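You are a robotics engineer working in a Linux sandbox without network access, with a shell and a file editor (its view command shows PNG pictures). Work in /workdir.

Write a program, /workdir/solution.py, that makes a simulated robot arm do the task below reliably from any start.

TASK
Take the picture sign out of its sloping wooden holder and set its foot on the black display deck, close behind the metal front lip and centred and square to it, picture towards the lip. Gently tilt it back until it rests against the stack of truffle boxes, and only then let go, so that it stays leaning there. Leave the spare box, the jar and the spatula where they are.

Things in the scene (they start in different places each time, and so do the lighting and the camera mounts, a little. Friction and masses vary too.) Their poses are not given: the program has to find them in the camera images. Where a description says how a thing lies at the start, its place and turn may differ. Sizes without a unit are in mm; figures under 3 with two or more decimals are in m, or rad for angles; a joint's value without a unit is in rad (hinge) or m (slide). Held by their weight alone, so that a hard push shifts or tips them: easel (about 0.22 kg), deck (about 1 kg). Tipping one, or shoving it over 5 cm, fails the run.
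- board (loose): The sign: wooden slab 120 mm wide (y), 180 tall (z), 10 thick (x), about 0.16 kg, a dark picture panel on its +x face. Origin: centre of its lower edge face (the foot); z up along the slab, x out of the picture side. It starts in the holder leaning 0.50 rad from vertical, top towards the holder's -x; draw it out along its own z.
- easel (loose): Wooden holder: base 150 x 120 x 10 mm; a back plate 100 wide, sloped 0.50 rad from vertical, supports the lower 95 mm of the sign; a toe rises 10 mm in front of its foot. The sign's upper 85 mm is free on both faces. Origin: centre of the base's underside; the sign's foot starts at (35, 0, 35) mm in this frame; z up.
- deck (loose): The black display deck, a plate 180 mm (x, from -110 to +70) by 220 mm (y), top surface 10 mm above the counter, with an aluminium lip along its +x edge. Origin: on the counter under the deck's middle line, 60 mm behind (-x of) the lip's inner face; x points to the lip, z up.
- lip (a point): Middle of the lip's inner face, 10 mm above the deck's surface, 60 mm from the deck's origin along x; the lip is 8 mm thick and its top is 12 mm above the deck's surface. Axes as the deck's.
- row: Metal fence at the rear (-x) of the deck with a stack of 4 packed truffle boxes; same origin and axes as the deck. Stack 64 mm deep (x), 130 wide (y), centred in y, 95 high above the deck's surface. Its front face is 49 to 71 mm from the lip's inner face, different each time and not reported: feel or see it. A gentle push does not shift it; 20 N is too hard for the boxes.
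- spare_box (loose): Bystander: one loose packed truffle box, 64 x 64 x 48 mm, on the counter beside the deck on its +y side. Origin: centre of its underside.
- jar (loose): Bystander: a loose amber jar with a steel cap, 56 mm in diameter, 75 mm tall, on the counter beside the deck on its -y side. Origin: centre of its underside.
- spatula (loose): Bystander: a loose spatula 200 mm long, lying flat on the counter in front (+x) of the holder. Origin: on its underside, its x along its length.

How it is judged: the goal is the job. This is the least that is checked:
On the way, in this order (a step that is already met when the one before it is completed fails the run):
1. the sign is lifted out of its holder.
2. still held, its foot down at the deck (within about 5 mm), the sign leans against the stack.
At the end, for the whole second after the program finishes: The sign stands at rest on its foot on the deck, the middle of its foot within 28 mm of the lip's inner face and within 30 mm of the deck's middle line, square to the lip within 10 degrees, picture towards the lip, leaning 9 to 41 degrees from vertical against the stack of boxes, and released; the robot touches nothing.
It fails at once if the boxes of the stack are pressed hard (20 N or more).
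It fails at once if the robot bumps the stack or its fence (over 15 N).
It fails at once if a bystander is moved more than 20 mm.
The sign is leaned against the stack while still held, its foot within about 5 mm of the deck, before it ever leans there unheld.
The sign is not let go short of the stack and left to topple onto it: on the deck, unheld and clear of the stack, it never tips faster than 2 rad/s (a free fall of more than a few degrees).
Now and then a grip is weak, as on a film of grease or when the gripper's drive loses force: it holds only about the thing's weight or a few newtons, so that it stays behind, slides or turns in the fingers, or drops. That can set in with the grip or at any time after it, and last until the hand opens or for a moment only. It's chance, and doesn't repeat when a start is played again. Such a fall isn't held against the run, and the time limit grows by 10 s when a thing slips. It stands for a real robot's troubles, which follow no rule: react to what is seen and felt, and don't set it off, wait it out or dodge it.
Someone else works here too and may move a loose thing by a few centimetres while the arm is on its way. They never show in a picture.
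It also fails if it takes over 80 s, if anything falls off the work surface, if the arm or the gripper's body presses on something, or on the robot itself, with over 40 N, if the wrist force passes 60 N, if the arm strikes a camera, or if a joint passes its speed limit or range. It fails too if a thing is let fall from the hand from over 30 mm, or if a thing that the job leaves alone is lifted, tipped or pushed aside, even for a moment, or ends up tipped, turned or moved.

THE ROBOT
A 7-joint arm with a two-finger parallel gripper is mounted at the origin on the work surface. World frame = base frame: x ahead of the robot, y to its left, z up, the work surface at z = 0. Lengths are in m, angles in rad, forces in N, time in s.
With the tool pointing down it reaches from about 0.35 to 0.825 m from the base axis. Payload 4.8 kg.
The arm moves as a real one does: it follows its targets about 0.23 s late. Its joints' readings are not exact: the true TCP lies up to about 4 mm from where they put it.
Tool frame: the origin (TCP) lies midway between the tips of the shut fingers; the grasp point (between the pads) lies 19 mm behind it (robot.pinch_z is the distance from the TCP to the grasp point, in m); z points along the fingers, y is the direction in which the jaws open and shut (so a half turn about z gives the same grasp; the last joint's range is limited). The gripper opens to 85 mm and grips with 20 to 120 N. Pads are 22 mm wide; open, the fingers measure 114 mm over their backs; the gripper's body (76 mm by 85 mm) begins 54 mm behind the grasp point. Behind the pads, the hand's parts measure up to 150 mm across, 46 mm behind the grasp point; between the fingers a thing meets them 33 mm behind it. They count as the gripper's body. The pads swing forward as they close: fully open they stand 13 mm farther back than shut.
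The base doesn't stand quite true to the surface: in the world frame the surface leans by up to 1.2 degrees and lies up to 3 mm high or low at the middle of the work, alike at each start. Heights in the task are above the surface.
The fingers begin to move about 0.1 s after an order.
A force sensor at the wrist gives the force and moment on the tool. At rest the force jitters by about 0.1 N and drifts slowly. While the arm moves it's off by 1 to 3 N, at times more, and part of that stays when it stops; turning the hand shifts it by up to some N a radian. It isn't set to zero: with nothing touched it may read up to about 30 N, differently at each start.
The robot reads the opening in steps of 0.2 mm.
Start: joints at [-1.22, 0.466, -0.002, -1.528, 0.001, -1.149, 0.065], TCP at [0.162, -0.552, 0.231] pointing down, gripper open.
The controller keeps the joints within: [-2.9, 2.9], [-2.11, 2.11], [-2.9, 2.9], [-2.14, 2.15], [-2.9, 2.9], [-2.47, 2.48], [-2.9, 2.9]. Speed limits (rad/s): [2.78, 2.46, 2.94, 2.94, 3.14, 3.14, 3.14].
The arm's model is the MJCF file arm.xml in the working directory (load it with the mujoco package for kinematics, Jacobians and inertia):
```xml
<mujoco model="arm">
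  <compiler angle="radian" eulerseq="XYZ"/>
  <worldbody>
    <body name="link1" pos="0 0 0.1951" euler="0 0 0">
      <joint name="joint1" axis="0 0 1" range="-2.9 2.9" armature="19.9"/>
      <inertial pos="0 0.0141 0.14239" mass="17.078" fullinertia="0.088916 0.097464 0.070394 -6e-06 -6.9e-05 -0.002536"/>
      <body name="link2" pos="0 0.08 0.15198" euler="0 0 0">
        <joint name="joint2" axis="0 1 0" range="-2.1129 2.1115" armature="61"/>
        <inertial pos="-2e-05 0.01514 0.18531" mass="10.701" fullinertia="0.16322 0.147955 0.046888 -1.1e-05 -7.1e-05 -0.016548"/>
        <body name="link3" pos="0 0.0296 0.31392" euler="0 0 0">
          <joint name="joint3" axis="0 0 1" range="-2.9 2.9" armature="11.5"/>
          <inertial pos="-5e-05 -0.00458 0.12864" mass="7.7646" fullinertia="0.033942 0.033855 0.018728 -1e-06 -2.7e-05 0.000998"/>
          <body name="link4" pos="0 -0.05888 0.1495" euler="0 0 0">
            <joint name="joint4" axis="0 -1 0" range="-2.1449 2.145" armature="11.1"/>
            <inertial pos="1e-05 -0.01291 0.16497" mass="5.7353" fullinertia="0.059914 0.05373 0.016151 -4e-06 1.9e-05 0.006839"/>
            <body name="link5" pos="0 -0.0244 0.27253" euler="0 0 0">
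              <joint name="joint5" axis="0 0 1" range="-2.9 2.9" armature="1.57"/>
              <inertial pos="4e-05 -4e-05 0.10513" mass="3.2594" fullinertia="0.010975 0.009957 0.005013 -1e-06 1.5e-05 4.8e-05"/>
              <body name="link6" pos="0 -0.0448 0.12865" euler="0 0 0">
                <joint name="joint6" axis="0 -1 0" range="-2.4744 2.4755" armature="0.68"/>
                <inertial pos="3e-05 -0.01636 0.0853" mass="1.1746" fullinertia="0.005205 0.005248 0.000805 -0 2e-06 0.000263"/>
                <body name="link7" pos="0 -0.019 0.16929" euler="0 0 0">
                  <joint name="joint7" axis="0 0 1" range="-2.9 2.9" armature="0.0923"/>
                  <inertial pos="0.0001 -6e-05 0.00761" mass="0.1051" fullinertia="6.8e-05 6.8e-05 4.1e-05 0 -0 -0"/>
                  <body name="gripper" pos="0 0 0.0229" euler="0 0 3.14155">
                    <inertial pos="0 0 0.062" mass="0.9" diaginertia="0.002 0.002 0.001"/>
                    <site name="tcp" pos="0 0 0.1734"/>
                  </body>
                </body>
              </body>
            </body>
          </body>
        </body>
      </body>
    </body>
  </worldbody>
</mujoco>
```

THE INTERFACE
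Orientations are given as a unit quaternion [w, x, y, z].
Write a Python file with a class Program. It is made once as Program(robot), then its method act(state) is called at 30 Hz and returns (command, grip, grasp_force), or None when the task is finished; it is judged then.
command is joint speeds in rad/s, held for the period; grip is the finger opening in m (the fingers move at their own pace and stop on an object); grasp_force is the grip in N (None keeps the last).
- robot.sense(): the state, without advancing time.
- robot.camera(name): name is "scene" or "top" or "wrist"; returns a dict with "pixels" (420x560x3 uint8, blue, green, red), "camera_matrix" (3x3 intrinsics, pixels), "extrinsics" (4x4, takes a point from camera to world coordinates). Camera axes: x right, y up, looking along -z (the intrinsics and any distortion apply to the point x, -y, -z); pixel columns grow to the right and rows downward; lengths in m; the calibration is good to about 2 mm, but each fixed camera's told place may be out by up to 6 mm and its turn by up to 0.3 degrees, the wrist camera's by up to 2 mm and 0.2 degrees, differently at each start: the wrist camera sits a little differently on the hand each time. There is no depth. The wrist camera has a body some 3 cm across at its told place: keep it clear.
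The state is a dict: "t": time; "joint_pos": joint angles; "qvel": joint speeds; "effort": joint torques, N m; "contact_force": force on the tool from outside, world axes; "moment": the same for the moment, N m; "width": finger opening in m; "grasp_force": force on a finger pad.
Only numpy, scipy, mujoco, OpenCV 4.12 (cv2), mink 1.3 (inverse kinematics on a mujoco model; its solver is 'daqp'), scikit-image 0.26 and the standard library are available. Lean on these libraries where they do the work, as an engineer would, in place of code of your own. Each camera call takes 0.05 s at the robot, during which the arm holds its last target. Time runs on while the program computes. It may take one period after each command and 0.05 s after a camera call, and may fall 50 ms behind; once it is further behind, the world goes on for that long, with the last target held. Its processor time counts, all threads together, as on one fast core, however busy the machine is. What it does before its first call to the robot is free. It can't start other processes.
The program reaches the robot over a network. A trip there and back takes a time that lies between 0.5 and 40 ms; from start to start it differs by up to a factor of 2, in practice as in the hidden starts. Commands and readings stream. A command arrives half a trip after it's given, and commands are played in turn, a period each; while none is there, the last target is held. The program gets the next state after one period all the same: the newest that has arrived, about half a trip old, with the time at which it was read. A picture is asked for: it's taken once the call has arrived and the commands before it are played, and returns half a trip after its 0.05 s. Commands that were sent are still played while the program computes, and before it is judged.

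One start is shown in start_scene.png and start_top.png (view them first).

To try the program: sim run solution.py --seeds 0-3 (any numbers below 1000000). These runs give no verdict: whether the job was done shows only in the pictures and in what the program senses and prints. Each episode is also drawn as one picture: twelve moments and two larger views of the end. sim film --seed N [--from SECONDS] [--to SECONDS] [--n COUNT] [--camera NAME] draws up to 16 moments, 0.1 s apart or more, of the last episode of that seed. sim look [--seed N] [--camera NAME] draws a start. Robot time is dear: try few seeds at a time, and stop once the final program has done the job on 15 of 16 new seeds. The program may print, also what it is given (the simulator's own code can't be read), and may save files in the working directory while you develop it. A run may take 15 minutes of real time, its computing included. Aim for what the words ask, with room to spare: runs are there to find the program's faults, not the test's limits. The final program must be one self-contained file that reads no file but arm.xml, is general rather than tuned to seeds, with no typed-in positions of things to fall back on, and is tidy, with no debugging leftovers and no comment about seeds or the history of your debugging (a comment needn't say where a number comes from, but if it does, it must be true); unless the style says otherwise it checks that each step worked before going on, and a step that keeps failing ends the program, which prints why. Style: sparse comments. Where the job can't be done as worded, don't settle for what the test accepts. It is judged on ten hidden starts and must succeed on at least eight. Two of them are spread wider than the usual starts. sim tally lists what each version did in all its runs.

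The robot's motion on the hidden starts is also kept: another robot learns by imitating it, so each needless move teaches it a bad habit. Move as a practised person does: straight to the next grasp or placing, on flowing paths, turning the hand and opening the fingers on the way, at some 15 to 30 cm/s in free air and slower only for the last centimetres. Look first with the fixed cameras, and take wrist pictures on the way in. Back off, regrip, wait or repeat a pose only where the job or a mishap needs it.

View /workdir/start_scene.png

View /workdir/start_top.png

```bash
cd /workdir; ls -la; sim --help; sim run --help; sim look --help; sim film --help; nproc; python -V
```

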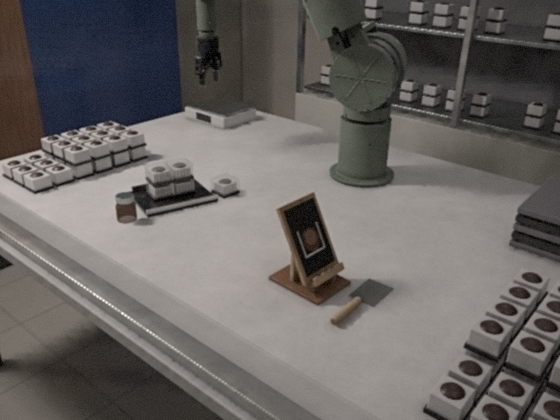

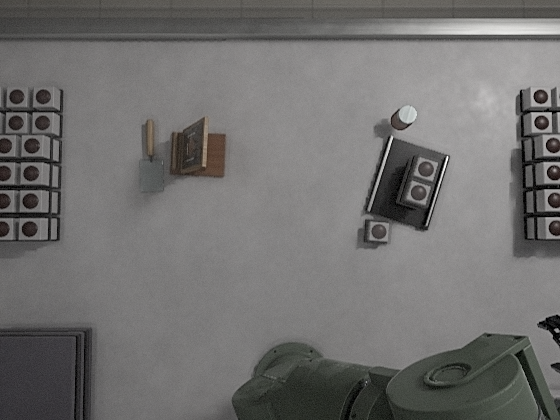

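```text
total 656
drwxr-xr-x  3 agent agent   4096 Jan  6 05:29 .
drwxr-xr-x 23 root  root    4096 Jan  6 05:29 ..
-rw-r--r--  1 agent agent   2423 Jan  1  1970 arm.xml
drwxr-xr-x  2 agent agent   4096 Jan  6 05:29 pics
-rw-r--r--  1 agent agent 333736 Jan  1  1970 start_scene.png
-rw-r--r--  1 agent agent 317880 Jan  1  1970 start_top.png
usage: sim [-h] {run,look,film,tally} ...

positional arguments:
  {run,look,film,tally}

options:
  -h, --help            show this help message and exit
usage: sim run [-h] [--seeds SEEDS] [--film] program

positional arguments:
  program

options:
  -h, --help     show this help message and exit
  --seeds SEEDS
  --film
usage: sim look [-h] [--seed SEED] [--camera CAMERA]

options:
  -h, --help       show this help message and exit
  --seed SEED
  --camera CAMERA
usage: sim film [-h] [--seed SEED] [--from START] [--to STOP] [--n N]
                [--camera CAMERA]

options:
  -h, --help       show this help message and exit
  --seed SEED
  --from START
  --to STOP
  --n N
  --camera CAMERA
4
Python 3.13.15
```

```bash
cd /workdir; mkdir -p dev; cat > dev/grab.py <<'E'
import numpy as np, pickle, time, os
class Program:
    def __init__(s, robot):
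        s.r=robot
        print([a for a in dir(robot) if not a.startswith('_')], robot.pinch_z)
    def act(s, st):
        d={n:s.r.camera(n) for n in ("scene","top","wrist")}
        d['st']=st
        k=len([f for f in os.listdir('/workdir/dev') if f.startswith('g_')])
        pickle.dump(d,open('/workdir/dev/g_%d_%d.pkl'%(k,os.getpid()),'wb'))
        if k==0:
            print(st)
            for n in ("scene","top","wrist"): print(n,d[n]['camera_matrix'],d[n]['extrinsics'],list(d[n]))
        return None
E
sim run dev/grab.py --seeds 0-1; ls dev pics; sim look --seed 2; sim look --seed 2 --camera wrist; sim tally
```

```text
seed 0: ran (1.45 s)
  peaks (forces smoothed over 0.04 s; joint_speed as a share of its limit): {'wrist_N': 0.04, 'joint_speed': 0.0}
  printed:
    ['MotionError', 'camera', 'pinch_z', 'sense'] 0.0187
seed 1: ran (1.45 s)
  peaks (forces smoothed over 0.04 s; joint_speed as a share of its limit): {'wrist_N': 0.04, 'joint_speed': 0.0}
  printed:
    ['MotionError', 'camera', 'pinch_z', 'sense'] 0.0187
    {'t': 0.0, 'joint_pos': array([-1.21959507e+00,  4.66232448e-01, -1.52274996e-03, -1.52818708e+00,
            8.62654447e-04, -1.14869778e+00,  6.45994090e-02]), 'qvel': array([-5.64711179e-04, -8.60973893e-05,  8.17707888e-04,  5.54816337e-04,
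            6.68803607e-04,  6.19428076e-04,  1.79755393e-04]), 'effort': array([-3.36676474e-01, -9.81357797e+01, -4.87462305e+00,  3.78414824e+01,
           -1.22725126e+00, -2.77778054e-02,  5.56046995e-03]), 'contact_force': array([ 0.89440298, -6.07371264, -2.70689338]), 'moment': array([ 0.02023631, -0.01925312,  0.01964812]), 'grasp_force': 0.0, 'width': 0.085358}
    scene [[549.09676969   0.         278.69486994]
     [  0.         549.09676969 217.56333541]
     [  0.           0.           1.        ]] [[-6.28262231e-01 -3.63739210e-01  6.87735673e-01  1.47562430e+00]
     [ 7.78001160e-01 -2.92738798e-01  5.55894046e-01  8.63671343e-01]
     [-8.73547538e-04  8.84306385e-01  4.66906258e-01  7.13783305e-01]
     [ 0.00000000e+00  0.00000000e+00  0.00000000e+00  1.00000000e+00]] ['pixels', 'camera_matrix', 'extrinsics']
    top [[432.28831086   0.         278.37724443]
     [  0.         432.28831086 205.97404872]
     [  0.           0.           1.        ]] [[-0.020127    0.99542284 -0.09342526  0.37704058]
     [-0.99979647 -0.01990943  0.00326039  0.05112193]
     [ 0.00138542  0.09347187  0.99562096  1.21036538]
     [ 0.          0.          0.          1.        ]] ['pixels', 'camera_matrix', 'extrinsics']
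    wrist [[296.95710402   0.         277.98818209]
     [  0.         296.95710402 208.17426987]
     [  0.           0.           1.        ]] [[-9.59827211e-01  2.67845461e-01  8.36094158e-02  1.96005478e-01]
     [-2.80591328e-01 -9.16736264e-01 -2.84364432e-01 -6.19461750e-01]
     [ 4.82061088e-04 -2.96400796e-01  9.55063524e-01  3.73077999e-01]
     [ 0.00000000e+00  0.00000000e+00  0.00000000e+00  1.00000000e+00]] ['pixels', 'camera_matrix', 'extrinsics']
2 run
dev:
g_0_888.pkl
g_1_890.pkl
grab.py

pics:
picture: /workdir/pics/look_1.png
picture: /workdir/pics/look_2.png
version 1, dev/grab.py: 2 runs, on seeds 0-1; peak wrist force 0 N, highest fall 0 mm, largest shift of a thing to be left alone 0 mm
The program as it stands hasn't run.
```

```bash
cd /workdir; for s in 2 3 4 5 6 7 8 9; do sim look --seed $s --camera top; sim look --seed $s --camera scene; done; python -c "
import cv2,glob
for f in sorted(glob.glob('pics/*')): print(f,cv2.imread(f).shape)"
```

View /workdir/pics/look_1.png

View /workdir/pics/look_2.png

```text
picture: /workdir/pics/look_3.png
picture: /workdir/pics/look_4.png
picture: /workdir/pics/look_5.png
picture: /workdir/pics/look_6.png
picture: /workdir/pics/look_7.png
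picture: /workdir/pics/look_8.png
picture: /workdir/pics/look_9.png
picture: /workdir/pics/look_10.png
picture: /workdir/pics/look_11.png
picture: /workdir/pics/look_12.png
picture: /workdir/pics/look_13.png
picture: /workdir/pics/look_14.png
picture: /workdir/pics/look_15.png
picture: /workdir/pics/look_16.png
picture: /workdir/pics/look_17.png
picture: /workdir/pics/look_18.png
pics/look_1.png (420, 560, 3)
pics/look_10.png (420, 560, 3)
pics/look_11.png (420, 560, 3)
pics/look_12.png (420, 560, 3)
pics/look_13.png (420, 560, 3)
pics/look_14.png (420, 560, 3)
pics/look_15.png (420, 560, 3)
pics/look_16.png (420, 560, 3)
pics/look_17.png (420, 560, 3)
pics/look_18.png (420, 560, 3)
pics/look_2.png (420, 560, 3)
pics/look_3.png (420, 560, 3)
pics/look_4.png (420, 560, 3)
pics/look_5.png (420, 560, 3)
pics/look_6.png (420, 560, 3)
pics/look_7.png (420, 560, 3)
pics/look_8.png (420, 560, 3)
pics/look_9.png (420, 560, 3)
```

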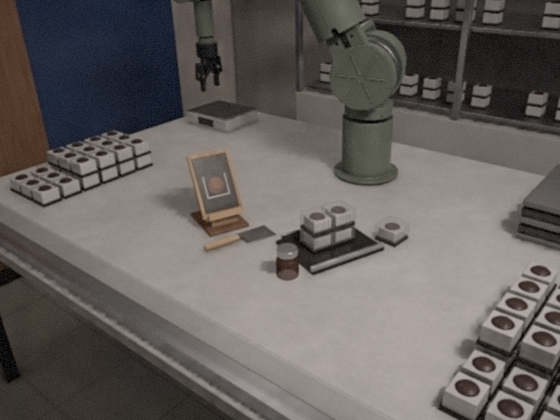

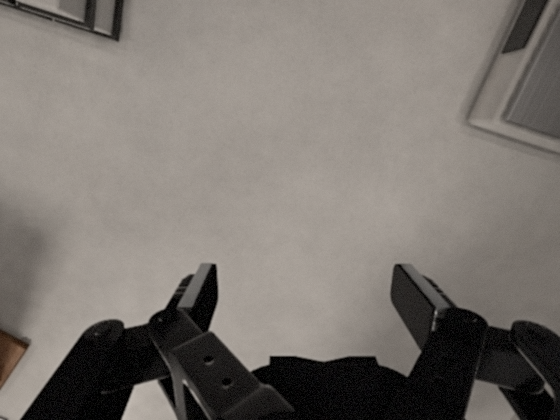

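```bash
cd /workdir; python -c "
import cv2,numpy as np
r=lambda i:cv2.imread(f'pics/look_{i}.png')
T=[r(i)[20:340] for i in range(3,19,2)];S=[r(i)[80:400] for i in range(4,19,2)]
cv2.imwrite('dev/T.png',np.vstack([np.hstack(T[i:i+2]) for i in range(0,8,2)]))
cv2.imwrite('dev/S.png',np.vstack([np.hstack(S[i:i+2]) for i in range(0,8,2)]))"
```

View /workdir/dev/T.png

View /workdir/dev/S.png

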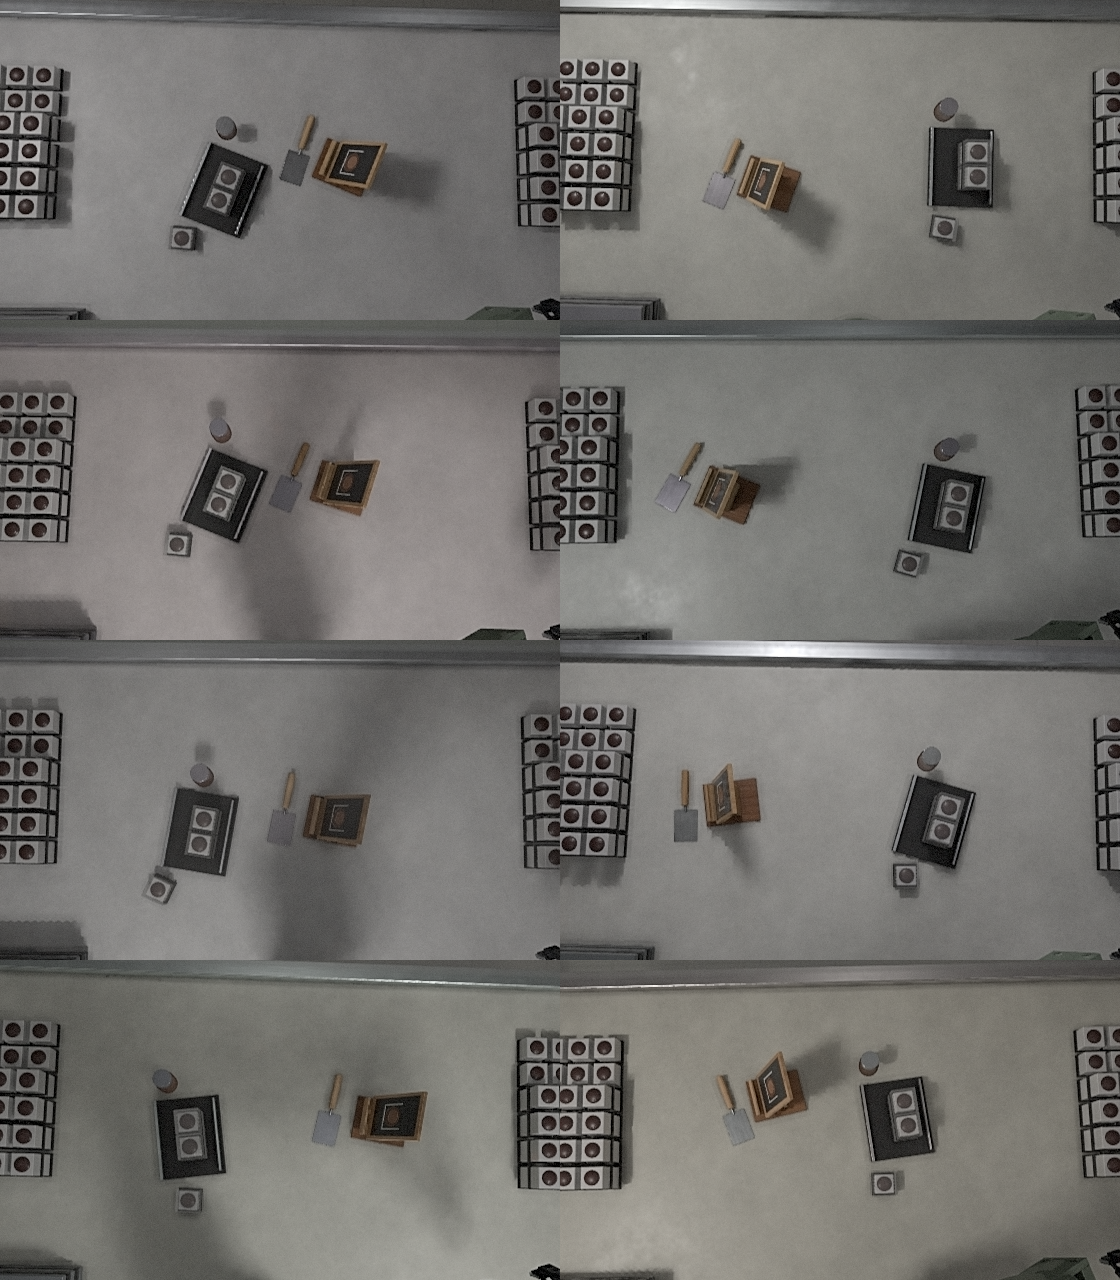

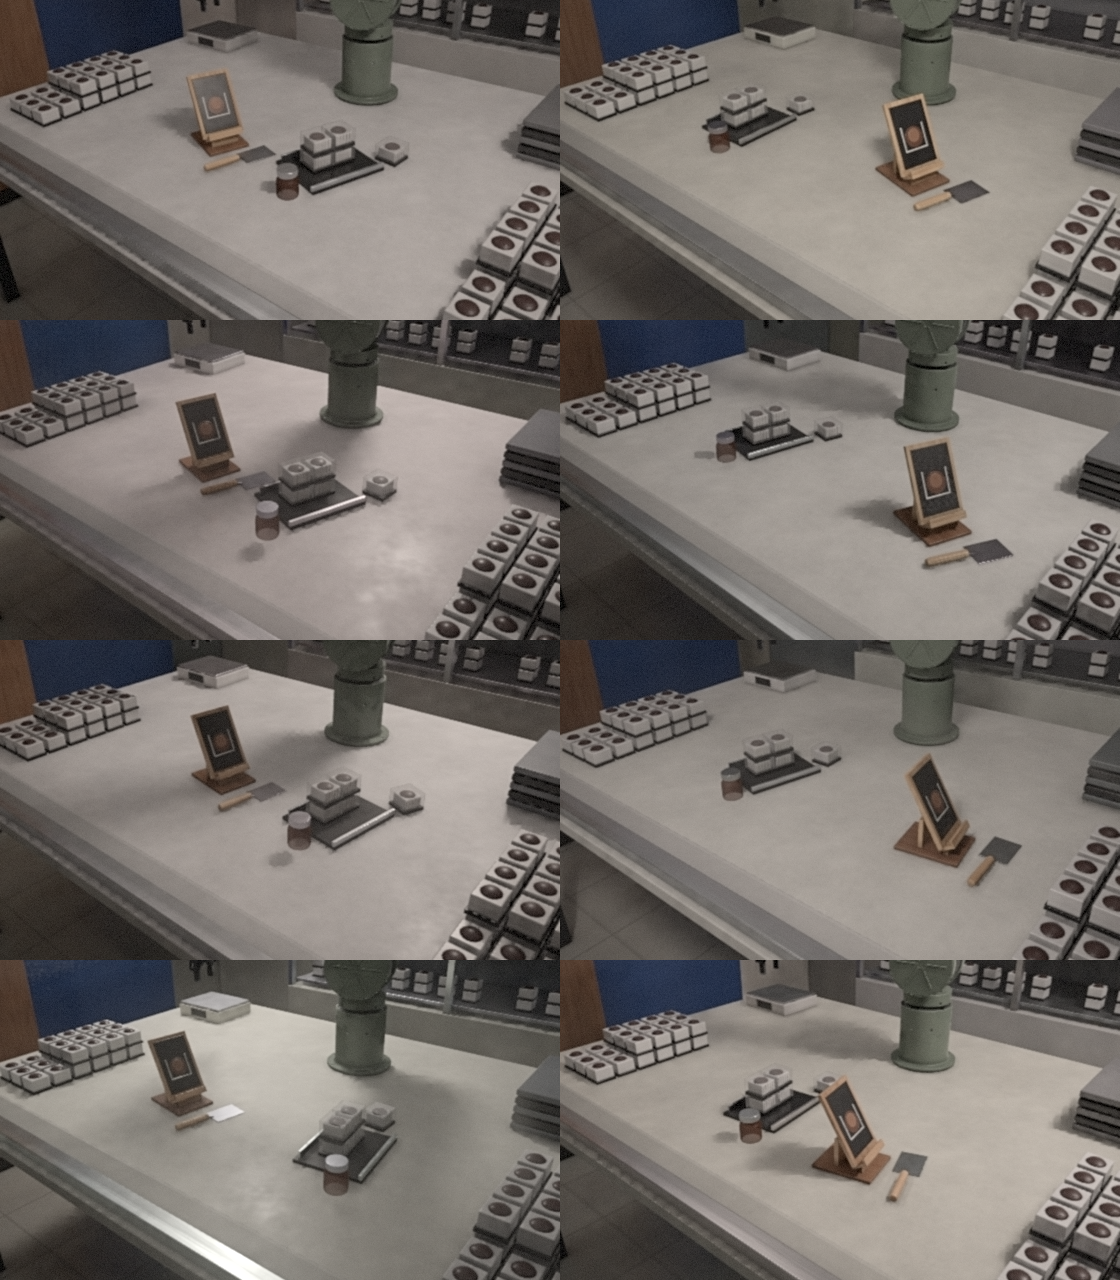

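```bash
cd /workdir; python -c "
import cv2,numpy as np
r=lambda i:cv2.imread(f'pics/look_{i}.png')
def c(i,x,y,w=70):
    a=r(i)[y-w:y+w,x-w:x+w]; a=(255*(a/255.)**.7).astype('uint8'); return cv2.resize(a,(560,560),interpolation=cv2.INTER_CUBIC)
cv2.imwrite('dev/Z.png',np.vstack([np.hstack([c(14,375,250),c(10,372,250),c(7,345,185)]),np.hstack([c(8,305,255),c(16,345,260),c(7,222,195)])]))
import pickle
print(pickle.load(open('dev/g_0_888.pkl','rb'))['wrist']['extrinsics'])
"; sim look --seed 2 --camera foo
```

View /workdir/dev/Z.png

```text
[[-9.59827211e-01  2.67845461e-01  8.36094158e-02  1.96005478e-01]
 [-2.80591328e-01 -9.16736264e-01 -2.84364432e-01 -6.19461750e-01]
 [ 4.82061088e-04 -2.96400796e-01  9.55063524e-01  3.73077999e-01]
 [ 0.00000000e+00  0.00000000e+00  0.00000000e+00  1.00000000e+00]]
refused: cameras: scene, top, wrist
```

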